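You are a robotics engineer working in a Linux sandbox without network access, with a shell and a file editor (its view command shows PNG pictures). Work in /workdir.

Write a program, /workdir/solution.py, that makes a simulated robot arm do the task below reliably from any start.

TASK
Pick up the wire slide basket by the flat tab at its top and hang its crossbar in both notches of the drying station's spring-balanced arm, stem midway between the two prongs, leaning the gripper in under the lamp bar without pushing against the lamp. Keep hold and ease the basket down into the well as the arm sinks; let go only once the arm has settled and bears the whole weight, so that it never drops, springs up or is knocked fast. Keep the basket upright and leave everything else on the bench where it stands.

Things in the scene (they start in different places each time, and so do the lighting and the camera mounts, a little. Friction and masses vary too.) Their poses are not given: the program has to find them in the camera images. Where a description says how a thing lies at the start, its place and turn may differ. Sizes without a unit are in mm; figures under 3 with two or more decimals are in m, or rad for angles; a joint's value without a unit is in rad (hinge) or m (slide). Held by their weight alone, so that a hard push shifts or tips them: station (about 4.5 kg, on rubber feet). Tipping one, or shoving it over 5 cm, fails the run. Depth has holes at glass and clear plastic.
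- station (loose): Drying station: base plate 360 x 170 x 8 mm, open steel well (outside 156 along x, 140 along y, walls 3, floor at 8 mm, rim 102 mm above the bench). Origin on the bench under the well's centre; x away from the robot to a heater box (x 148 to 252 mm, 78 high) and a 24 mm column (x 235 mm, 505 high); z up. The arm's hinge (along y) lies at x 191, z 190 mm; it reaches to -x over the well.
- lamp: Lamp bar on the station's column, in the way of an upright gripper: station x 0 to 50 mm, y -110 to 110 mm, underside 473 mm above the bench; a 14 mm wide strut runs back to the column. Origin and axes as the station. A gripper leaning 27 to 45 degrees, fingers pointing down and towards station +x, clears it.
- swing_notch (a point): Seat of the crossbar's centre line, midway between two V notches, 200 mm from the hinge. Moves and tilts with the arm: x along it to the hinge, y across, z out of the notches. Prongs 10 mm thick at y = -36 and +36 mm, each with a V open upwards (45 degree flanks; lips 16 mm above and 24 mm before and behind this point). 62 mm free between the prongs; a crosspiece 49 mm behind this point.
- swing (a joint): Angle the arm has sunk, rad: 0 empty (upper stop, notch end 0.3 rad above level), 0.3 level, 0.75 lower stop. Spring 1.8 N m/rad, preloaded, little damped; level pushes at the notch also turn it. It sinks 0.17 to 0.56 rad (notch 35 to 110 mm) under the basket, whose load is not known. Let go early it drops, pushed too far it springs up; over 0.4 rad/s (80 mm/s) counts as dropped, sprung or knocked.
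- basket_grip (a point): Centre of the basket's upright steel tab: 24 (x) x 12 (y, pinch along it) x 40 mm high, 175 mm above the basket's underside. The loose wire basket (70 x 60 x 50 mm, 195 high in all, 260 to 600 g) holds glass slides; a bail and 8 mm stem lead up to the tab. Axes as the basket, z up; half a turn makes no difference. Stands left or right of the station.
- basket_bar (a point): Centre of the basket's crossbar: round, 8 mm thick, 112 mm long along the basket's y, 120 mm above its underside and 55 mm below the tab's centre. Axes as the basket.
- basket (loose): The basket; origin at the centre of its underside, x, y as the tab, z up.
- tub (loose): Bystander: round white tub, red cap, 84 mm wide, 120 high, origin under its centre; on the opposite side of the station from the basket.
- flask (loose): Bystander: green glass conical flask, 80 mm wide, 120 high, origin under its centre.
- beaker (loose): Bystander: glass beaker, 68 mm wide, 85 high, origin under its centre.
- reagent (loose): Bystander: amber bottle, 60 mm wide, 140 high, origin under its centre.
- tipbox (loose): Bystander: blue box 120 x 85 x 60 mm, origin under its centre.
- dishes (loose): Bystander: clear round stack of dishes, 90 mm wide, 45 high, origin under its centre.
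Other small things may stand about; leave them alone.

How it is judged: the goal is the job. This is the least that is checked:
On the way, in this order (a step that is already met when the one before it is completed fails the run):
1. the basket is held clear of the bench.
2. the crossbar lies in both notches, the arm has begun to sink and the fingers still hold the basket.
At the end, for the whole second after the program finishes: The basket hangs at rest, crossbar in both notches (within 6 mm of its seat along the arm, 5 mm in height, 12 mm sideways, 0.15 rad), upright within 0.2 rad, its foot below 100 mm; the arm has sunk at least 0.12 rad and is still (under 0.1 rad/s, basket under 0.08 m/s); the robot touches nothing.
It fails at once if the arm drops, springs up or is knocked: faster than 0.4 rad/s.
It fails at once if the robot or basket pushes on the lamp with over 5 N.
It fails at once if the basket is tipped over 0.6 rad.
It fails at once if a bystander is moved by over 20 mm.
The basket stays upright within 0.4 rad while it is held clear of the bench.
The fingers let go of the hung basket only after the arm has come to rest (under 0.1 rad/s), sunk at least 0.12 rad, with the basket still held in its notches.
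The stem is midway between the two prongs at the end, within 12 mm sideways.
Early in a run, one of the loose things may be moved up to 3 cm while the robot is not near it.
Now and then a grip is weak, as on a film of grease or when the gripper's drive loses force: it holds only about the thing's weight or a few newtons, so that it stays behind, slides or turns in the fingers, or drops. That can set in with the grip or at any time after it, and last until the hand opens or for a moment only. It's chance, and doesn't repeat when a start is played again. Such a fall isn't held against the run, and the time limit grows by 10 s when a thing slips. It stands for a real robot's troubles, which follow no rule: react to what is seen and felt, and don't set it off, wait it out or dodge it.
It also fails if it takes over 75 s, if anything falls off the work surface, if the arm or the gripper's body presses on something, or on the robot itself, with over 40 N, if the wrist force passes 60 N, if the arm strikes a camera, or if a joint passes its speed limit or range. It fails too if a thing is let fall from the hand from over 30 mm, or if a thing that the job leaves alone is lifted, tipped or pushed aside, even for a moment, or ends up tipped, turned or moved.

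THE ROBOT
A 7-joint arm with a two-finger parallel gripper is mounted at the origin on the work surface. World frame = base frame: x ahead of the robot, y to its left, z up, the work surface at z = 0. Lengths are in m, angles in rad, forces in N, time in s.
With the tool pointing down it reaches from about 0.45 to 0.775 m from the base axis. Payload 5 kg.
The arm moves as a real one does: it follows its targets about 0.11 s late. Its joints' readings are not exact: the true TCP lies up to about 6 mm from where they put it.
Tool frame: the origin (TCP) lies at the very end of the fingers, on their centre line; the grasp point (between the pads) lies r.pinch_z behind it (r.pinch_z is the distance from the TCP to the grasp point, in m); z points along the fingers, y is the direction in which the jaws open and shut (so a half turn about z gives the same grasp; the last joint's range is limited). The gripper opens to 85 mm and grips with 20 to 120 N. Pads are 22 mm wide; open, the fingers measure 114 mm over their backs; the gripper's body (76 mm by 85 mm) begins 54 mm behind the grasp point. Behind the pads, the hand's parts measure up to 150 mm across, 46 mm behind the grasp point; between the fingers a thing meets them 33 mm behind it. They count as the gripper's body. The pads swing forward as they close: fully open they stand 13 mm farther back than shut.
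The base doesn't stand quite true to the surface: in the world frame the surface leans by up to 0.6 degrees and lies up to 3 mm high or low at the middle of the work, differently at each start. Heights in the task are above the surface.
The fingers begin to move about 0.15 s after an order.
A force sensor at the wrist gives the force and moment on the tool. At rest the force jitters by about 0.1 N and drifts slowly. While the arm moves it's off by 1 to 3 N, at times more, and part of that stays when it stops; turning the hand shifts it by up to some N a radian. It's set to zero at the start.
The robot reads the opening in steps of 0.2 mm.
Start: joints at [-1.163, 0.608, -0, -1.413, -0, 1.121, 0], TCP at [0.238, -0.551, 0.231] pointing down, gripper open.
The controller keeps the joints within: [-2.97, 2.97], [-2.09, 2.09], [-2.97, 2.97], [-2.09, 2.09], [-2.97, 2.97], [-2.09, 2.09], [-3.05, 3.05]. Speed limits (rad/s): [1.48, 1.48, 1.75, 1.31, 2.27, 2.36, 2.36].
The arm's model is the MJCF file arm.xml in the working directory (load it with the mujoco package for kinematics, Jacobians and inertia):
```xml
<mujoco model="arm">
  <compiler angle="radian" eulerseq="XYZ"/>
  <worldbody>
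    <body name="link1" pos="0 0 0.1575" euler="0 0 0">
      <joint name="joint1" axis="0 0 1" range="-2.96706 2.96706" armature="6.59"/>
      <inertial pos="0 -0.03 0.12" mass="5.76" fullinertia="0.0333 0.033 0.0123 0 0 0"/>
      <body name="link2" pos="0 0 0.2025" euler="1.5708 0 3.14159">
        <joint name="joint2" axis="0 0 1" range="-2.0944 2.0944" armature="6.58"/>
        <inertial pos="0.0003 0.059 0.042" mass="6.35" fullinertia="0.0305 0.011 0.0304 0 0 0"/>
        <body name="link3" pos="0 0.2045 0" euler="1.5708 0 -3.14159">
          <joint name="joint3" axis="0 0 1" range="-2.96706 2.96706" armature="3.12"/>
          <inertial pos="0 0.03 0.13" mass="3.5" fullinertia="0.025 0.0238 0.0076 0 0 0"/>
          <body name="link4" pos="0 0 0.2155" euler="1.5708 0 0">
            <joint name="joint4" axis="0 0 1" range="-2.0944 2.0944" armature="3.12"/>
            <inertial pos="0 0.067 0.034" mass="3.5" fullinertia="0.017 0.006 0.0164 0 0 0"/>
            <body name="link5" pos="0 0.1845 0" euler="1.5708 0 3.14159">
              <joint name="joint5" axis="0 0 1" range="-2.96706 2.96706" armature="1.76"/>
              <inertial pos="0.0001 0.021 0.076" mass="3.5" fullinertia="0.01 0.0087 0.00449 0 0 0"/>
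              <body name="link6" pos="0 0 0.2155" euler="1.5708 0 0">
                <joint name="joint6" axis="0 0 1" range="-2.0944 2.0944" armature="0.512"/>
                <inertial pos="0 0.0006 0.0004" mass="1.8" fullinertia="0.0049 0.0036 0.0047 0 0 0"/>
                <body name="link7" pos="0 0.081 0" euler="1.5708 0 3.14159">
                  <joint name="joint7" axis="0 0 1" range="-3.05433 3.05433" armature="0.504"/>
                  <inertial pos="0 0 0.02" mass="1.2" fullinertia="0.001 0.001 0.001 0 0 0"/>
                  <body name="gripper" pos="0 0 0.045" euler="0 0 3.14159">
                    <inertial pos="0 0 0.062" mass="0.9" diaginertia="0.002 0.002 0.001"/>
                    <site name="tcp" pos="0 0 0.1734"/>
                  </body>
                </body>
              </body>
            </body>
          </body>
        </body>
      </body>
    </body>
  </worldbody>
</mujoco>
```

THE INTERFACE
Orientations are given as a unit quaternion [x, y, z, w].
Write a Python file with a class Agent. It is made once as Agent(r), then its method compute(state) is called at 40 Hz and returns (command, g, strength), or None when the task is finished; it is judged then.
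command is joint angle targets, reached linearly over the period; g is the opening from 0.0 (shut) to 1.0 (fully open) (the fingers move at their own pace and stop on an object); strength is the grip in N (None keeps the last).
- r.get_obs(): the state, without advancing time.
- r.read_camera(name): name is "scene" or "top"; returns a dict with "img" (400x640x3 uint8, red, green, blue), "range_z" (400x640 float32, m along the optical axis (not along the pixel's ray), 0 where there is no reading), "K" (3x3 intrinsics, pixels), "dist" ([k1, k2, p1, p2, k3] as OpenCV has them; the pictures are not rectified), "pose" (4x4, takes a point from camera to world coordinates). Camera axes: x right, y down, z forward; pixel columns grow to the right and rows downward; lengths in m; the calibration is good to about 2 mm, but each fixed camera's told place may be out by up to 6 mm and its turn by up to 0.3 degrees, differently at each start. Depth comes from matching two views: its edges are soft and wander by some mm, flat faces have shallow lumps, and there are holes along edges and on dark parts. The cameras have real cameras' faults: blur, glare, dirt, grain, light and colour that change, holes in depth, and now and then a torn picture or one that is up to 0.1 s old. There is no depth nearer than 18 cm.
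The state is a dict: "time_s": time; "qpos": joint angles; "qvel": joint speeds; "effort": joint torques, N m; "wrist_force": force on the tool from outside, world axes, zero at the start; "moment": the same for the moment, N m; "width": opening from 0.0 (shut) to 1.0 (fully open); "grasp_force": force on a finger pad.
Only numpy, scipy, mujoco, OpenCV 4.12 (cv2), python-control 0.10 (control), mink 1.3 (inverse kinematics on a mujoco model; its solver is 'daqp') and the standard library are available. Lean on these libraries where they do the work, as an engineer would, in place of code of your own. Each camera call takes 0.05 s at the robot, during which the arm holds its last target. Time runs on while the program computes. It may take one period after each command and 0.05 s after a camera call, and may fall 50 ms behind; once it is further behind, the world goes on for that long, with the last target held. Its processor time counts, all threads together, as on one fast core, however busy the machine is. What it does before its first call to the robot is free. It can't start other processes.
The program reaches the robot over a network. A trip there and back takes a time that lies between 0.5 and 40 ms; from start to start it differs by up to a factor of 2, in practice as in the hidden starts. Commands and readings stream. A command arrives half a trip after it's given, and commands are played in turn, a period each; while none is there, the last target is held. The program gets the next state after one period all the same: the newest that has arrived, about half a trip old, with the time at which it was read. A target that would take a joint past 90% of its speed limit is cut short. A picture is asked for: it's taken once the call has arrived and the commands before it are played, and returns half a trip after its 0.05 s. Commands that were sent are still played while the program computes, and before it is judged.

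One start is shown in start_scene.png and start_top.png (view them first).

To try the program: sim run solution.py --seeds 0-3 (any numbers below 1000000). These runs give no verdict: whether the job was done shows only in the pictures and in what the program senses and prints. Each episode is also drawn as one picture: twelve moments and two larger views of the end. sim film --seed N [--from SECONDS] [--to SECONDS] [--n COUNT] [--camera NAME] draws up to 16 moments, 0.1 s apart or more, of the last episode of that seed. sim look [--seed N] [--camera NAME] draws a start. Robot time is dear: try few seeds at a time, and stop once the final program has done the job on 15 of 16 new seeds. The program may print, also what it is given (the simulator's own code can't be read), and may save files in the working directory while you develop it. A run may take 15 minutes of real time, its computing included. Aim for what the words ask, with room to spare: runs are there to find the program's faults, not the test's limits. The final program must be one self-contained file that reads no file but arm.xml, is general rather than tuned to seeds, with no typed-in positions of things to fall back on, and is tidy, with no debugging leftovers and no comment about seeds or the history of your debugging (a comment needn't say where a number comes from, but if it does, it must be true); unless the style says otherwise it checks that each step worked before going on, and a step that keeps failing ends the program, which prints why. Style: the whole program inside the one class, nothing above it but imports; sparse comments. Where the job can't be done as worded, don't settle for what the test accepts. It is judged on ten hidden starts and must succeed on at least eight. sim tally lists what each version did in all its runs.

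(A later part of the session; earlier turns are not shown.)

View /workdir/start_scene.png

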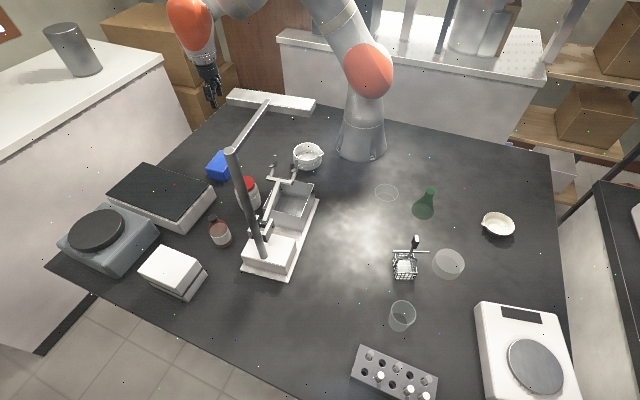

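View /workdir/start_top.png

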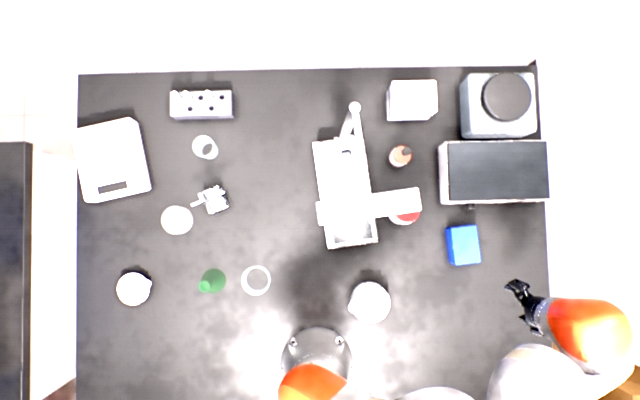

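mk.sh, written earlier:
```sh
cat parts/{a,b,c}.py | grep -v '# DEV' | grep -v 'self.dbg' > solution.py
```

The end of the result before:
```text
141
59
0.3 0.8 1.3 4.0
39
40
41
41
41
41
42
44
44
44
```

```bash
cd /workdir && cat mk.sh && cat parts/{a,b,c,log}.py > dev.py && sim run dev.py --seeds 211 2>&1 | tail -40
```

```bash
cd /workdir && cat solution.py
```

```text
cat parts/{a,b,c}.py | grep -v '# DEV' | grep -v 'self.dbg' > solution.py
seed 211: ran (71.43 s, 4.92 s of it while the program computed)
  peaks (forces smoothed over 0.04 s; joint_speed as a share of its limit): {'wrist_N': 9.79, 'joint_speed': 0.65}
  printed:
    key 708834
    plan 42 True [0.636 0.241] [0.555 0.067] 1.0667
    setdown 0.04 [ 0.  -3.8  0.9]
    plan 42 True [0.639 0.267] [0.545 0.079] 17.8333
    setdown 0.04 [-1.4 -3.1  2.3]
    plan 26 False [0.509 0.272] [0.545 0.079] 34.7083
    WEIGH [5.86 6.13]
    sight [-1.3 -4.5  0. ] 15
    sight [0.1 2.  0.7] 9
    left -0.01 [-0.07 -0.4  -0.06] [-0.009  0.03   0.017] 0.512 [ 2.8  0.  -0.   4.9]
    65.9 s: let go with +0.04 N of 5.86 N left on the hand.
    Done: arm sunk 0.52 rad, stem +0 mm from the middle.
seed 211 drawn, picture: /workdir/pics/film_79_211.png
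1 run
```

```text
from itertools import islice

import cv2
import mink
import mujoco
import numpy as np
from scipy.optimize import least_squares
from scipy.spatial import cKDTree
from scipy.spatial.transform import Rotation, Slerp


class Agent:
    """Hangs the slide basket on the drying station's spring arm.

    Poses are 4x4 matrices in the bench frame (z = 0 on the measured surface). The job is a
    generator that yields once per control period.
    """

    class Stop(Exception):
        """The job cannot go on."""

    class Retry(Exception):
        """This attempt failed, but another may work."""

    DT = 0.025
    CAMERAS = ("top", "scene")
    JOINT_SPEED = np.array([1.48, 1.48, 1.75, 1.31, 2.27, 2.36, 2.36])
    FULL_WIDTH = 0.085
    BAR_Z, TAB_Z = 0.120, 0.175
    HINGE_X, HINGE_Z, ARM, LEVEL, SPRING = 0.191, 0.190, 0.200, 0.3, 1.8
    LAMP_TOP = 0.497
    # Station frame, (low corner, high corner): lamp, strut, column, heater, four well walls.
    STATION = np.array([
        [[0, -110, 473], [50, 110, 497]], [[50, -7, 483], [235, 7, 497]],
        [[223, -12, 78], [247, 12, 505]], [[148, -72, 0], [252, 72, 78]],
        [[-78, -70, 0], [-75, 70, 102]], [[75, -70, 0], [78, 70, 102]],
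        [[-78, -70, 0], [78, -67, 102]], [[-78, 67, 0], [78, 70, 102]]]) / 1000
    CARRY_Z, FRONT_X, MARGIN = 0.158, -0.055, 0.013
    GRIP = 80.0
    LAST_REGRIP = 38.0  # s; later than this there is no time to start afresh
    SENSOR, WRIST = 0.2184, 0.2994  # behind the TCP
    SHOULDER, REACH = (0, 0, 0.36), (0.4125, 0.808)  # the wrist's distance, elbow folded and stretched
    # A reading: wrist force, wrist moment, upward force on the hand by the joint torques.
    FORCE, MOMENT, LIFT = slice(0, 3), slice(3, 6), 6

    def __init__(self, r):
        self.r = r
        model = mujoco.MjModel.from_xml_path("arm.xml")
        self.config, self.statics = mink.Configuration(model), mujoco.MjData(model)
        self.tcp_task = mink.FrameTask("tcp", "site", 1.0, 0.3, lm_damping=0.05)
        self.limits = [mink.ConfigurationLimit(model, min_distance_from_limits=0.007)]
        self.cams, self.to_world, self.station = {}, np.eye(4), None
        self.state = r.get_obs()
        self.q = np.array(self.state["qpos"], float)
        self.opening = self.FULL_WIDTH
        self.readings = []
        self.holding = self.hand_hides_it = False
        self.G = None  # the tool's pose in the basket's frame
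        self.home = None  # where on the bench the basket belongs
        self.way_back = []  # (basket poses, speed) legs that lead back there
        self.angle = self.give = None  # set while the basket rides on the arm
        self.empty = self.loaded = self.weight = None
        self.steps = self.job()

    def compute(self, state):
        self.state = state
        self.readings.append(np.r_[state["wrist_force"], state["moment"], self.lift_by_torque()])
        try:
            next(self.steps)
        except StopIteration:
            return None
        return self.q.copy(), self.opening / self.FULL_WIDTH, self.GRIP

    # ---- geometry ----

    @staticmethod
    def pose(x=0.0, y=0.0, z=0.0, yaw=0.0):
        c, s = np.cos(yaw), np.sin(yaw)
        return np.array([[c, -s, 0, x], [s, c, 0, y], [0, 0, 1, z], [0, 0, 0, 1.0]])

    @staticmethod
    def apply(T, points):
        return points @ T[:3, :3].T + T[:3, 3]

    @staticmethod
    def yaw_of(T):
        return np.arctan2(T[1, 0], T[0, 0])

    @staticmethod
    def box_distance(points, boxes):
        """Signed distance from each point to the nearest box."""
        d = np.abs(points[:, None] - boxes.mean(1)) - (boxes[:, 1] - boxes[:, 0]) / 2
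        return (np.linalg.norm(np.maximum(d, 0), axis=2) + np.minimum(d.max(2), 0)).min(1)

    # ---- perception ----

    def capture(self, name, frames=3):
        """Median depth of a few pictures, as points in the camera frame (NaN at holes)."""
        shots = [self.r.read_camera(name) for _ in range(frames)]
        stack = np.sort([np.nan_to_num(s["range_z"]) for s in shots], axis=0)
        holes = (stack <= 0).sum(0)
        middle = np.minimum((frames + holes - 1) // 2, frames - 1)
        depth = np.take_along_axis(stack, middle[None], 0)[0]
        depth[depth <= 0] = np.nan
        if name not in self.cams:
            K, dist = np.array(shots[0]["K"], float), np.array(shots[0]["dist"], float)
            pixels = np.indices(depth.shape, np.float32)[::-1].reshape(2, -1).T.copy()
            rays = cv2.undistortPoints(pixels[:, None], K, dist).reshape(*depth.shape, 2)
            self.cams[name] = {"K": K, "dist": dist, "pose": np.array(shots[0]["pose"], float),
                               "rays": np.dstack([rays, np.ones_like(depth)])}
        return self.cams[name]["rays"] * depth[..., None]

    def level(self, points):
        """The transform that puts the bench, as seen in these world points, at z = 0."""
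        p = points[::4, ::4].reshape(-1, 3)
        p = p[(np.abs(p[:, 2]) < 0.03) & (np.hypot(p[:, 0], p[:, 1]) < 0.9)]
        if len(p) < 500:
            raise self.Stop("the bench is not in view")
        A = np.c_[p[:, :2], np.ones(len(p))]
        plane = least_squares(lambda w: A @ w - p[:, 2], [0, 0, np.median(p[:, 2])],
                              loss="cauchy", f_scale=0.002).x
        T = self.pose(z=-plane[2])
        T[:3, :3] = Rotation.from_rotvec([-plane[1], plane[0], 0]).as_matrix()
        return T

    def calibrate(self):
        """Levels both cameras on the bench and lets them meet halfway at the station."""
        self.cams, levels, seen = {}, [], []
        for name in self.CAMERAS:
            points = self.capture(name)
            cam = self.cams[name]
            levels.append(self.level(self.apply(cam["pose"], points)))
            cam["pose"] = levels[-1] @ cam["pose"]
            cam["points"] = points
        self.to_world = np.linalg.inv(np.mean(levels, 0))
        self.to_world[:3, :3] = Rotation.from_matrix(self.to_world[:3, :3]).as_matrix()
        for name in self.CAMERAS:
            seen.append(self.find_station([self.view(name, self.cams[name].pop("points"))]))
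        if any(T is None for T in seen):
            raise self.Retry("the station was not seen by both cameras")
        centre = np.mean([T[:3, 3] for T in seen], 0)
        for name, T in zip(self.CAMERAS, seen):
            self.cams[name]["pose"][:3, 3] += centre - T[:3, 3]
        self.station = self.pose(*centre, np.mean([self.yaw_of(T) for T in seen]))

    def view(self, name, points):
        """A camera's points in the bench frame, without the robot and its soft edges."""
        cam = self.cams[name]
        cloud = self.apply(cam["pose"], points)
        centres, radii = self.spheres(self.state["qpos"])
        raised = (cloud[..., 2] > 0.06) & (np.hypot(cloud[..., 0], cloud[..., 1]) < 1.0)
        p = cloud[raised]
        near = np.zeros(len(p), bool)
        for centre, radius in zip(centres, radii):
            near |= ((p - centre) ** 2).sum(1) < (radius + 0.02) ** 2
        robot = np.zeros(raised.shape, np.uint8)
        robot[raised] = near
        cloud[cv2.dilate(robot, np.ones((5, 5), np.uint8)) > 0] = np.nan
        return {"cam": cam, "cloud": cloud}

    def look(self):
        """Pictures from both cameras; also follows the station, should it have moved."""
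        views = [self.view(name, self.capture(name)) for name in self.CAMERAS]
        station = self.find_station(views)
        if station is not None:
            corners = self.STATION.reshape(-1, 3)
            if np.abs(self.apply(station, corners) - self.apply(self.station, corners)).max() > 0.004:
                self.station = station
        return views

    def find_station(self, views):
        """Pose of the station, from its lamp and then from all its fixed parts, or None."""
        p = np.concatenate([v["cloud"].reshape(-1, 3) for v in views])
        p = p[(p[:, 2] > 0.03) & (p[:, 2] < 0.52) & (np.hypot(p[:, 0], p[:, 1]) < 0.95) & (p[:, 0] > 0)]
        top = p[np.abs(p[:, 2] - self.LAMP_TOP) < 0.006]
        if len(top) < 200:
            return None
        top = top[::len(top) // 200]

        def distance(w, points):
            local = self.apply(np.linalg.inv(self.pose(w[0], w[1], 0, w[2])), points)
            return self.box_distance(local, self.STATION)

        centre = np.median(top, 0)
        starts = [(centre[0] - back * np.cos(a), centre[1] - back * np.sin(a), a)
                  for a in np.arange(-np.pi, np.pi, 0.1) for back in (0.03, 0.06, 0.09)]
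        if self.station is not None:
            starts.append((*self.station[:2, 3], self.yaw_of(self.station)))
        w = min(starts, key=lambda w: np.minimum(np.abs(distance(w, top)), 0.03).sum())
        w = least_squares(distance, w, args=(top,), loss="soft_l1", f_scale=0.005).x
        p = p[::max(1, len(p) // 12000)]
        p = p[np.abs(distance(w, p)) < 0.012]
        w = least_squares(distance, w, args=(p,), loss="cauchy", f_scale=0.002, ftol=1e-5).x
        if np.mean(np.abs(distance(w, top)) < 0.008) < 0.75:
            return None
        return self.pose(w[0], w[1], 0, w[2])

    def depth_gap(self, view, points):
        """How far the seen surface lies behind each point, along the camera's axis."""
        cam = view["cam"]
        to_cam = np.linalg.inv(cam["pose"])
        p = self.apply(to_cam, points.reshape(-1, 3))
        n = p[:, :2] / p[:, 2:]
        r2 = (n ** 2).sum(1, keepdims=True)
        k1, k2, _, _, k3 = cam["dist"]
        uv = n * (1 + r2 * (k1 + r2 * (k2 + r2 * k3))) * np.diag(cam["K"])[:2] + cam["K"][:2, 2]
        u, v = np.clip(np.rint(uv), 0, np.array(view["cloud"].shape[1::-1]) - 1).astype(int).T
        return (self.apply(to_cam, view["cloud"][v, u])[:, 2] - p[:, 2]).reshape(points.shape[:-1])

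    def likeness(self, views, poses):
        """For each pose: basket points seen in place, less those seen through or crowded."""
        solid = [(0, y, 0.122) for y in np.linspace(-0.05, 0.05, 11)]
        solid += [(x, 0, z) for x in (-0.006, 0.006) for z in (0.165, 0.18, 0.192)]
        free = [(x, y, 0.112) for x in (-0.024, 0.024) for y in (-0.045, -0.025, 0.025, 0.045)]
        free += [(0, y, 0.112) for y in (-0.075, 0.075)] + [(0, y, 0.18) for y in (-0.03, 0.03)]
        probes = np.array(solid + free) @ poses[:, :3, :3].transpose(0, 2, 1) + poses[:, None, :3, 3]
        gaps = np.array([self.depth_gap(v, probes) for v in views])
        hit, through, n = np.abs(gaps) < 0.028, gaps > 0.045, len(solid)
        return hit[..., :n].sum((0, 2)) - through[..., :n].sum((0, 2)) - 2 * hit[..., n:].sum((0, 2))

    def find_basket(self, views):
        """Pose of the basket standing anywhere on the bench, or None."""
        p = np.concatenate([v["cloud"].reshape(-1, 3) for v in views])
        p = p[(p[:, 2] > 0.095) & (p[:, 2] < 0.205) & (np.hypot(p[:, 0], p[:, 1]) < 0.85) & (p[:, 0] > 0.1)]
        local = self.apply(np.linalg.inv(self.station), p)
        p = p[(np.abs(local[:, 1]) > 0.09) | (np.abs(local[:, 0] - 0.085) > 0.19)]
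        if len(p) < 10:
            return None
        places = np.unique(np.rint(p * (250, 250, 0)), axis=0) / 250
        stem = places[:, None] + np.linspace((0, 0, 0.12), (0, 0, 0.192), 7)
        on_stem = sum((np.abs(self.depth_gap(v, stem)) < 0.028).sum(1) for v in views)
        poses = np.array([self.pose(*place, yaw) for place in places[np.argsort(-on_stem)[:600]]
                          for yaw in np.arange(-np.pi / 2, np.pi / 2, 0.13)])
        return self.best_fit(views, poses, 6, (0, 0, 100))

    def find_near(self, views, basket, radius, trust=(0.5, 0.5, 100)):
        """Pose of the basket within the radius of where it is thought to be, or None."""
        steps = np.arange(-radius, radius + 0.001, 0.004)
        shifts = sorted(((x, y) for x in steps for y in steps), key=lambda shift: np.hypot(*shift))
        poses = np.array([basket @ self.pose(x, y, 0, yaw) for x, y in shifts
                          for yaw in (0, -0.12, 0.12, -0.24, 0.24)])
        return self.best_fit(views, poses, 4, trust, basket)

    def best_fit(self, views, poses, enough, trust, expected=None):
        """Takes the likeliest pose and centres the basket's skeleton in its blurred outline.

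        Depth counts for little; `trust` weighs the expected x, y and z against the pictures.
        """
        scores = self.likeness(views, poses)
        if scores.max() < enough:
            return None
        start = poses[scores.argmax()]
        place = start[:3, 3]
        expected = place if expected is None else expected[:3, 3]
        skeleton = np.concatenate(
            [np.linspace((0, -0.053, 0.12), (0, 0.053, 0.12), 107), np.linspace((0, 0, 0.09), (0, 0, 0.16), 70)]
            + [np.linspace((0, y, 0.07), (0, 0, 0.09), 35) for y in (-0.029, 0.029)]
            + [np.linspace((x, 0, 0.16), (x, 0, 0.191), 32) for x in np.linspace(-0.006, 0.006, 9)])

        def flatten(view, points):
            to_cam = np.linalg.inv(view["cam"]["pose"])
            p = self.apply(to_cam, points)
            return np.c_[p[:, :2] / p[:, 2:] * self.apply(to_cam, place + (0, 0, 0.15))[2], 0.12 * p[:, 2]]

        def misses(w, seen):
            model = self.apply(self.pose(*w), skeleton)
            return [cKDTree(flatten(v, model)).query(p)[0] for v, p in zip(views, seen)]

        def residual(w, seen):
            return np.r_[np.concatenate(misses(w, seen)), np.tile((w[:3] - expected) * trust / 3, 9)]

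        seen = []
        for v in views:
            p = v["cloud"].reshape(-1, 3) - place
            keep = (p[:, 2] > 0.092) & (p[:, 2] < 0.21) & (np.hypot(p[:, 0], p[:, 1]) < 0.08)
            # Thin parts blend with what lies behind them and read too deep.
            seen.append(flatten(v, p[keep] + place) - (0, 0, 0.12 * 0.008))
        w = np.r_[place, self.yaw_of(start)]
        for gate in (0.016, 0.012):
            close = [p[d < gate] for p, d in zip(seen, misses(w, seen))]
            w = least_squares(residual, w, args=(close,), x_scale=(0.001, 0.001, 0.001, 0.02),
                              loss="soft_l1", f_scale=0.006, ftol=1e-5).x
        return self.pose(*w)

    # ---- kinematics ----

    def hand_at(self, q):
        self.config.update(np.asarray(q, float))
        return np.linalg.inv(self.to_world) @ self.config.get_transform_frame_to_world("tcp", "site").as_matrix()

    def hand_spheres(self, hand):
        """Spheres round the fingers, the gripper's body, the flange and the wrist."""
        local = np.array([(0, y, -back, radius) for ys, back, radius in (
            ((-0.035, 0.035), 0.015, 0.018), ((-0.04, 0.04), 0.04, 0.02), ((-0.05, 0.05), 0.065, 0.025),
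            ((-0.01, 0.01), 0.095, 0.04), ((-0.01, 0.01), 0.125, 0.04), ((0,), 0.155, 0.043),
            ((0,), 0.185, 0.05), ((0,), 0.218, 0.06), ((0,), self.WRIST, 0.08)) for y in ys])
        return self.apply(hand, local[:, :3]), local[:, 3]

    def spheres(self, q):
        """Spheres round the whole robot, with the housing that stands out on one side of the wrist."""
< truncated lines 301-675 >
...        raise self.Retry("the basket is hidden or has moved")
            hand, zero = basket @ self.G, (yield from self.feel(0.1, 0))
            route = [self.standoff(hand), self.pose(z=0.03) @ hand, hand]
            self.check_room(route + onward(basket))
            if not (yield from self.move(route, 0.08, 0.4, self.pushed(zero, 5))):
                yield from self.wait(0.15)
                seen = self.find_near(self.look(), basket, 0.036)
                confirmed = doubted is not None and np.linalg.norm((doubted - basket)[:3, 3]) < 0.004
                if seen is None or confirmed or np.linalg.norm((seen - basket)[:3, 3]) < 0.006:
                    self.check_room(onward(basket))
                    self.opening = self.tab_width() + 0.04
                    empty = yield from self.feel(0.6, 0.1)
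                    if np.linalg.norm((empty - zero)[self.MOMENT]) < 0.06:
                        return basket, empty
                doubted = basket
            print("The basket is not where the fingers expected it; looking again.")
            yield from self.withdraw()
        raise self.Retry("the fingers could not be put round the tab")

    def weigh(self):
        """Lifts the basket just clear of the bench, weighs it and sights it."""
        low = self.pose(z=0.02) @ self.home
        yield from self.carry([low], 0.04)
        self.loaded = yield from self.feel(0.6, 0.35)
        change = self.empty - self.loaded
        self.weight = change[self.LIFT]
        if not 2.2 < self.weight < 6.3 or abs(change[2] - self.weight) > 1.2:
            raise self.Retry(f"a weight of {self.weight:.1f} N is not the basket's")
        self.sight_held(low, 0.024, (1, 1, 100))
        self.check_load(self.loaded)

    def sight_held(self, expected, radius, trust):
        """Corrects the grasp by where the cameras see the held basket."""
        seen = self.find_near(self.look(), expected, radius, trust)
        if seen is None:
            return
        offset = (np.linalg.inv(expected) @ seen)[:3, 3]
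        # Across the jaws the offset is only the error between arm and cameras.
        if np.linalg.norm(np.cross(offset, self.G[:3, 1])) > 0.009:
            raise self.Retry("the tab has shifted between the pads")
        self.G = self.pose(*-offset) @ self.G

    def set_down(self):
        """Lowers the basket, slowly over the last stretch, until the bench bears it; then lets go."""
        high = self.pose(z=0.04) @ self.home
        if self.hand_at(self.q)[2, 3] > (high @ self.G)[2, 3] + 0.002:
            yield from self.carry([high], 0.15, 0.4)
        # The bench is stiff: how far the basket hangs below the hand has to be seen or felt for.
        yield from self.wait(0.15)
        expected = self.hand_at(self.q) @ np.linalg.inv(self.G)
        seen = self.find_near(self.look(), expected, 0.02, (4, 2, 2))
        if seen is not None and np.linalg.norm((seen - expected)[:3, 3]) < 0.007 and expected[2, 3] > 0.012:
            yield from self.carry([self.pose(z=0.011) @ self.home], 0.05, 0.3)
        zero = yield from self.feel(0.1)
        if (self.empty - zero)[self.LIFT] > 1.5:
            landed = yield from self.carry([self.pose(z=-0.012) @ self.home], 0.006, 0.1,
                                           lambda: (self.reading(0.025) - zero)[2] > 1.5)
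            if not landed and (self.empty - self.reading())[self.LIFT] > 1.5:
                raise self.Stop("the basket did not touch down")
        yield from self.open_fingers()
        yield from self.withdraw()

    def shift_to(self, spot):
        """Stands the basket at a spot from which it can be gripped for hanging."""
        up = self.shift_route(self.home, spot)[1:3]
        self.way_back = [(up[:1], 0.18)]
        yield from self.carry(up, 0.2, 0.4)
        self.home, self.way_back = spot, []
        yield from self.set_down()

    def check_load(self, reading):
        if np.linalg.norm((reading - self.loaded)[self.MOMENT]) > 0.07:
            raise self.Retry("the basket has turned or slid in the fingers")
        if self.grip_is_weak() and self.state["time_s"] < self.LAST_REGRIP:
            raise self.Retry("the grip has gone weak")

    def bar_at(self, x, z):
        return self.station @ self.pose(x, 0, z - self.BAR_Z)

    def enter(self):
        """Threads the crossbar over the lips while the bail passes under the prongs.

        The gap for this is about 12 mm high, so other heights are tried after a touch.
        Returns the reading just above the notches.
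        """
        for lift in (0.0, 0.006, -0.006, 0.012):
            before, past, over, hover = (self.bar_at(x, z + lift) for x, z in (
                (-0.031, 0.278), (-0.013, 0.277), (-0.002, 0.272), (-0.002, 0.264)))
            zero, out = self.reading(0.2), [self.bar_at(-0.04, 0.278 + lift)]
            touched = ((yield from self.carry([before], 0.05, until=self.pushed(zero, 3)))
                       or (yield from self.carry([past], 0.011, 0.15, self.pushed(zero, 1.8))))
            if not touched:
                out.insert(0, past)
                if not (yield from self.carry([over, hover], 0.02, 0.2, self.pushed(zero, 1.8))):
                    reading = yield from self.feel(0.6)
                    if np.linalg.norm((reading - self.loaded)[self.MOMENT]) < 0.09:
                        self.G = self.pose(z=lift) @ self.G
                        return reading
            print("The basket touched a prong; backing out.")
            yield from self.carry(out, 0.018, 0.2)
            self.check_load((yield from self.feel(0.2)))
        raise self.Retry("no way in between the prongs")

    def riding(self):
        """Pose of the basket on the arm, with the give (x, y, roll, yaw) about its crossbar."""
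        give = self.pose(*self.give[:2], self.BAR_Z)
        give[:3, :3] = Rotation.from_euler("xz", self.give[2:]).as_matrix()
        return self.hung(self.angle) @ give @ self.pose(z=-self.BAR_Z)

    def load_at_bar(self, free, seconds):
        """Force on the hand, and moment about the crossbar's centre, in the station's axes."""
        change = self.reading(seconds) - free
        force, moment = change[self.FORCE], change[self.MOMENT]
        lever = (0, 0, self.BAR_Z) - self.apply(self.G, np.array([0, 0, -self.SENSOR]))
        return force, self.G[:3, :3] @ moment - np.cross(lever, force)

    def ride(self, rate, free):
        """One period of following the arm's arc, giving way so that the crossbar finds its seat."""
        force, moment = self.load_at_bar(free, 0.125)
        if np.linalg.norm(force[:2]) > 8 or force[2] > 3 or self.angle > 0.68 or np.abs(self.give[:2]).max() > 0.016:
            raise self.Retry("the basket is not riding on the arm as it should")
        push, slack = np.r_[force[:2], moment[::2]], np.array([0.1, 0.15, 0.04, 0.03])
        gain, limit = np.array([0.0012, 0.0005, 0.05, 0.08]), np.array([0.003, 0.002, 0.015, 0.02])
        self.give += np.clip(gain * (push - np.clip(push, -slack, slack)), -limit, limit) * self.DT
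        self.angle += rate * self.DT
        q = self.solve(self.riding() @ self.G, self.q)
        if q is None:
            raise self.Retry("the sinking arm is out of reach")
        self.q = q
        yield from self.tick()

    def sink(self, free):
        """Lowers the basket until the wrist bears next to none of it."""
        rate = 0.0
        while (borne := (free - self.reading(0.3))[2]) > 0.25:
            wanted = min(0.08 if self.angle < 0.03 else 0.16, 1.3 * borne * self.ARM / self.SPRING)
            rate = min(wanted, rate + 0.3 * self.DT)
            yield from self.ride(rate, free)

    def settle(self, free):
        """Trims the height until the arm is at rest and bears the whole weight."""
        for tolerance in (0.08, 0.1, 0.12, 0.15, 0.25):
            for _ in range(18):
                yield from self.ride(0.0, free)
            borne = (free - (yield from self.feel(0.4)))[self.LIFT]
            force, moment = self.load_at_bar(free, 0.4)
            if abs(borne) < tolerance and np.abs(force).max() < 0.5 + 3 * tolerance:
                break
            step = 0.85 * borne * self.ARM / self.SPRING
            window = np.hanning(int(abs(step) / 0.06 / self.DT) + 10)
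            for share in window / window.sum():
                yield from self.ride(step * share / self.DT, free)
        else:
            raise self.Retry("the arm did not take over the weight")
        if self.angle < 0.08 or np.linalg.norm(moment) > 0.2:
            raise self.Retry("the crossbar is not lying in both notches")

    def release(self):
        before = self.reading(0.4)
        yield from self.ease_grip()
        yield from self.open_fingers()
        left = (self.reading(0.4) - before)[self.LIFT]
        print(f"{self.state['time_s']:.1f} s: let go with {left:+.2f} N of {self.weight:.2f} N left on the hand.")
        yield from self.move([self.standoff(self.hand_at(self.q), 0.035)], 0.07)
        yield from self.wait(float(np.clip(70 - self.state["time_s"], 0.2, 2.0)))

    def hanging_path(self, basket):
        return [T @ self.G for T in self.carry_route(basket, self.G)[1:] + self.hang_route(self.G)]

    def hang(self):
        self.check_room(self.hanging_path(self.home))
        route = self.carry_route(self.home, self.G)
        self.way_back = [(route[-2:0:-1], 0.18)]
        yield from self.carry(route[1:], 0.2, 0.6)
        self.check_load((yield from self.feel(0.2)))
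        self.sight_held(route[-1], 0.02, (4, 2, 4))
        self.way_back.append(([self.front(self.G)], 0.04))
        hover = yield from self.enter()
        self.angle, self.give = -0.075, np.array([-0.002, 0, 0, 0])
        free = hover + self.empty - self.loaded
        free[self.FORCE] = hover[self.FORCE] + (0, 0, self.weight)
        yield from self.sink(free)
        yield from self.settle(free)
        yield from self.release()

    def find_hanging(self, views):
        """(arm angle, sideways offset) of the basket hanging in the notches, or None."""
        poses = np.array([self.hung(a) @ self.pose(y=y) for a in np.arange(0.08, 0.66, 0.015)
                          for y in np.arange(-0.024, 0.025, 0.004)])
        seen = self.best_fit(views, poses, 7, (0, 0, 0))
        if seen is None:
            return None
        # Sighted obliquely, x and z trade off; the arm's arc settles which is which.
        for _ in range(2):
            _, y, z = self.apply(np.linalg.inv(self.station), seen[:3, 3])
            angle = self.LEVEL + np.arcsin((self.HINGE_Z - self.BAR_Z - z) / self.ARM)
            seen = self.best_fit(views, np.array([self.hung(angle) @ self.pose(y=y)]), -np.inf, (10, 0, 0))
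        return angle, y

    def reseat(self, angle, y):
        """Takes hold of a basket that fell into the notches, to centre and settle it."""
        hand = self.hung(angle) @ self.pose(y=y) @ self.G
        self.angle, self.give = angle, np.zeros(4)
        yield from self.move([self.standoff(hand, 0.035), self.pose(z=0.02) @ hand, hand], 0.05)
        self.opening = self.tab_width() + 0.04
        free = yield from self.feel(0.6)
        yield from self.close(0.012)
        yield from self.carry([self.hung(angle)], 0.005)
        yield from self.settle(free)
        yield from self.release()

    def at_prongs(self):
        return len(self.way_back) > 1

    def retrace(self):
        while self.way_back:
            poses, speed = self.way_back.pop()
            yield from self.carry(poses, speed, 0.5)

    def recover(self):
        """Backs out the way it came and, if it still has the basket, sets it down again."""
        on_arm = self.angle is not None
        if self.holding:
            if on_arm:
                arc = [self.hung(a) @ self.pose(*self.give[:2]) for a in np.arange(self.angle, -0.1, -0.05)]
                yield from self.carry(arc + [self.bar_at(-0.013, 0.277)], 0.025)
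            self.angle = None
            yield from self.retrace()
            yield from self.set_down()
        elif self.G is not None:
            self.opening = self.FULL_WIDTH
            yield from self.wait(0.6)
            hand = self.hand_at(self.q)
            if on_arm and hand[2, 3] < 0.29:
                yield from self.move([self.standoff(hand, 0.035)], 0.08)
            elif hand[2, 3] < 0.22:
                yield from self.withdraw()
            self.angle = None
            if self.at_prongs():
                yield from self.carry([self.front(self.G)], 0.08)
                yield from self.wait(2.0)

    def search(self):
        """Finds the basket on the bench, drawing the arm out of the way if it must."""
        yield from self.retrace()
        for last in (False, True):
            yield from self.wait(0.15)
            views = self.look()
            basket = self.find_basket(views)
            if basket is not None:
                return basket, views
            if not last:
                yield from self.play(np.linspace(self.q, self.folded(self.q), 30), 0.5, 0.5)
        raise self.Stop("no upright basket is to be seen on the bench")

    def attempt(self):
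        """One go at the job; returns True once the basket hangs."""
        if self.station is None:
            self.calibrate()
        hanging = self.find_hanging(self.look()) if self.at_prongs() else None
        if hanging:
            yield from self.reseat(*hanging)
            return True
        basket, views = yield from self.search()
        self.G, start, spot = self.plan(basket, views)
        yield from self.play(self.transit(start, basket), 0.6, 0.5)
        self.home, self.empty = yield from self.approach(basket, spot)
        yield from self.close(0.04)
        if self.grip_is_weak():
            self.holding = False
            raise self.Retry("the grip is weak")
        if spot is not None:
            yield from self.shift_to(spot)
            return False
        yield from self.weigh()
        yield from self.hang()
        return True

    def job(self):
        failed = False
        try:
            for _ in range(8):
                try:
                    if failed:
                        yield from self.recover()
                    failed = False
                    if (yield from self.attempt()):
                        break
                except self.Retry as reason:
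                    print(f"{self.state['time_s']:.1f} s: {reason}; trying again.")
                    failed = True
            else:
                raise self.Stop("too many attempts failed")
            hanging = self.find_hanging(self.look())
            if hanging:
                print(f"Done: arm sunk {hanging[0]:.2f} rad, stem {1000 * hanging[1]:+.0f} mm from the middle.")
            else:
                print("Let go with the arm bearing the weight, but the cameras cannot confirm it.")
        except self.Stop as reason:
            print(f"Giving up: {reason}.")
```

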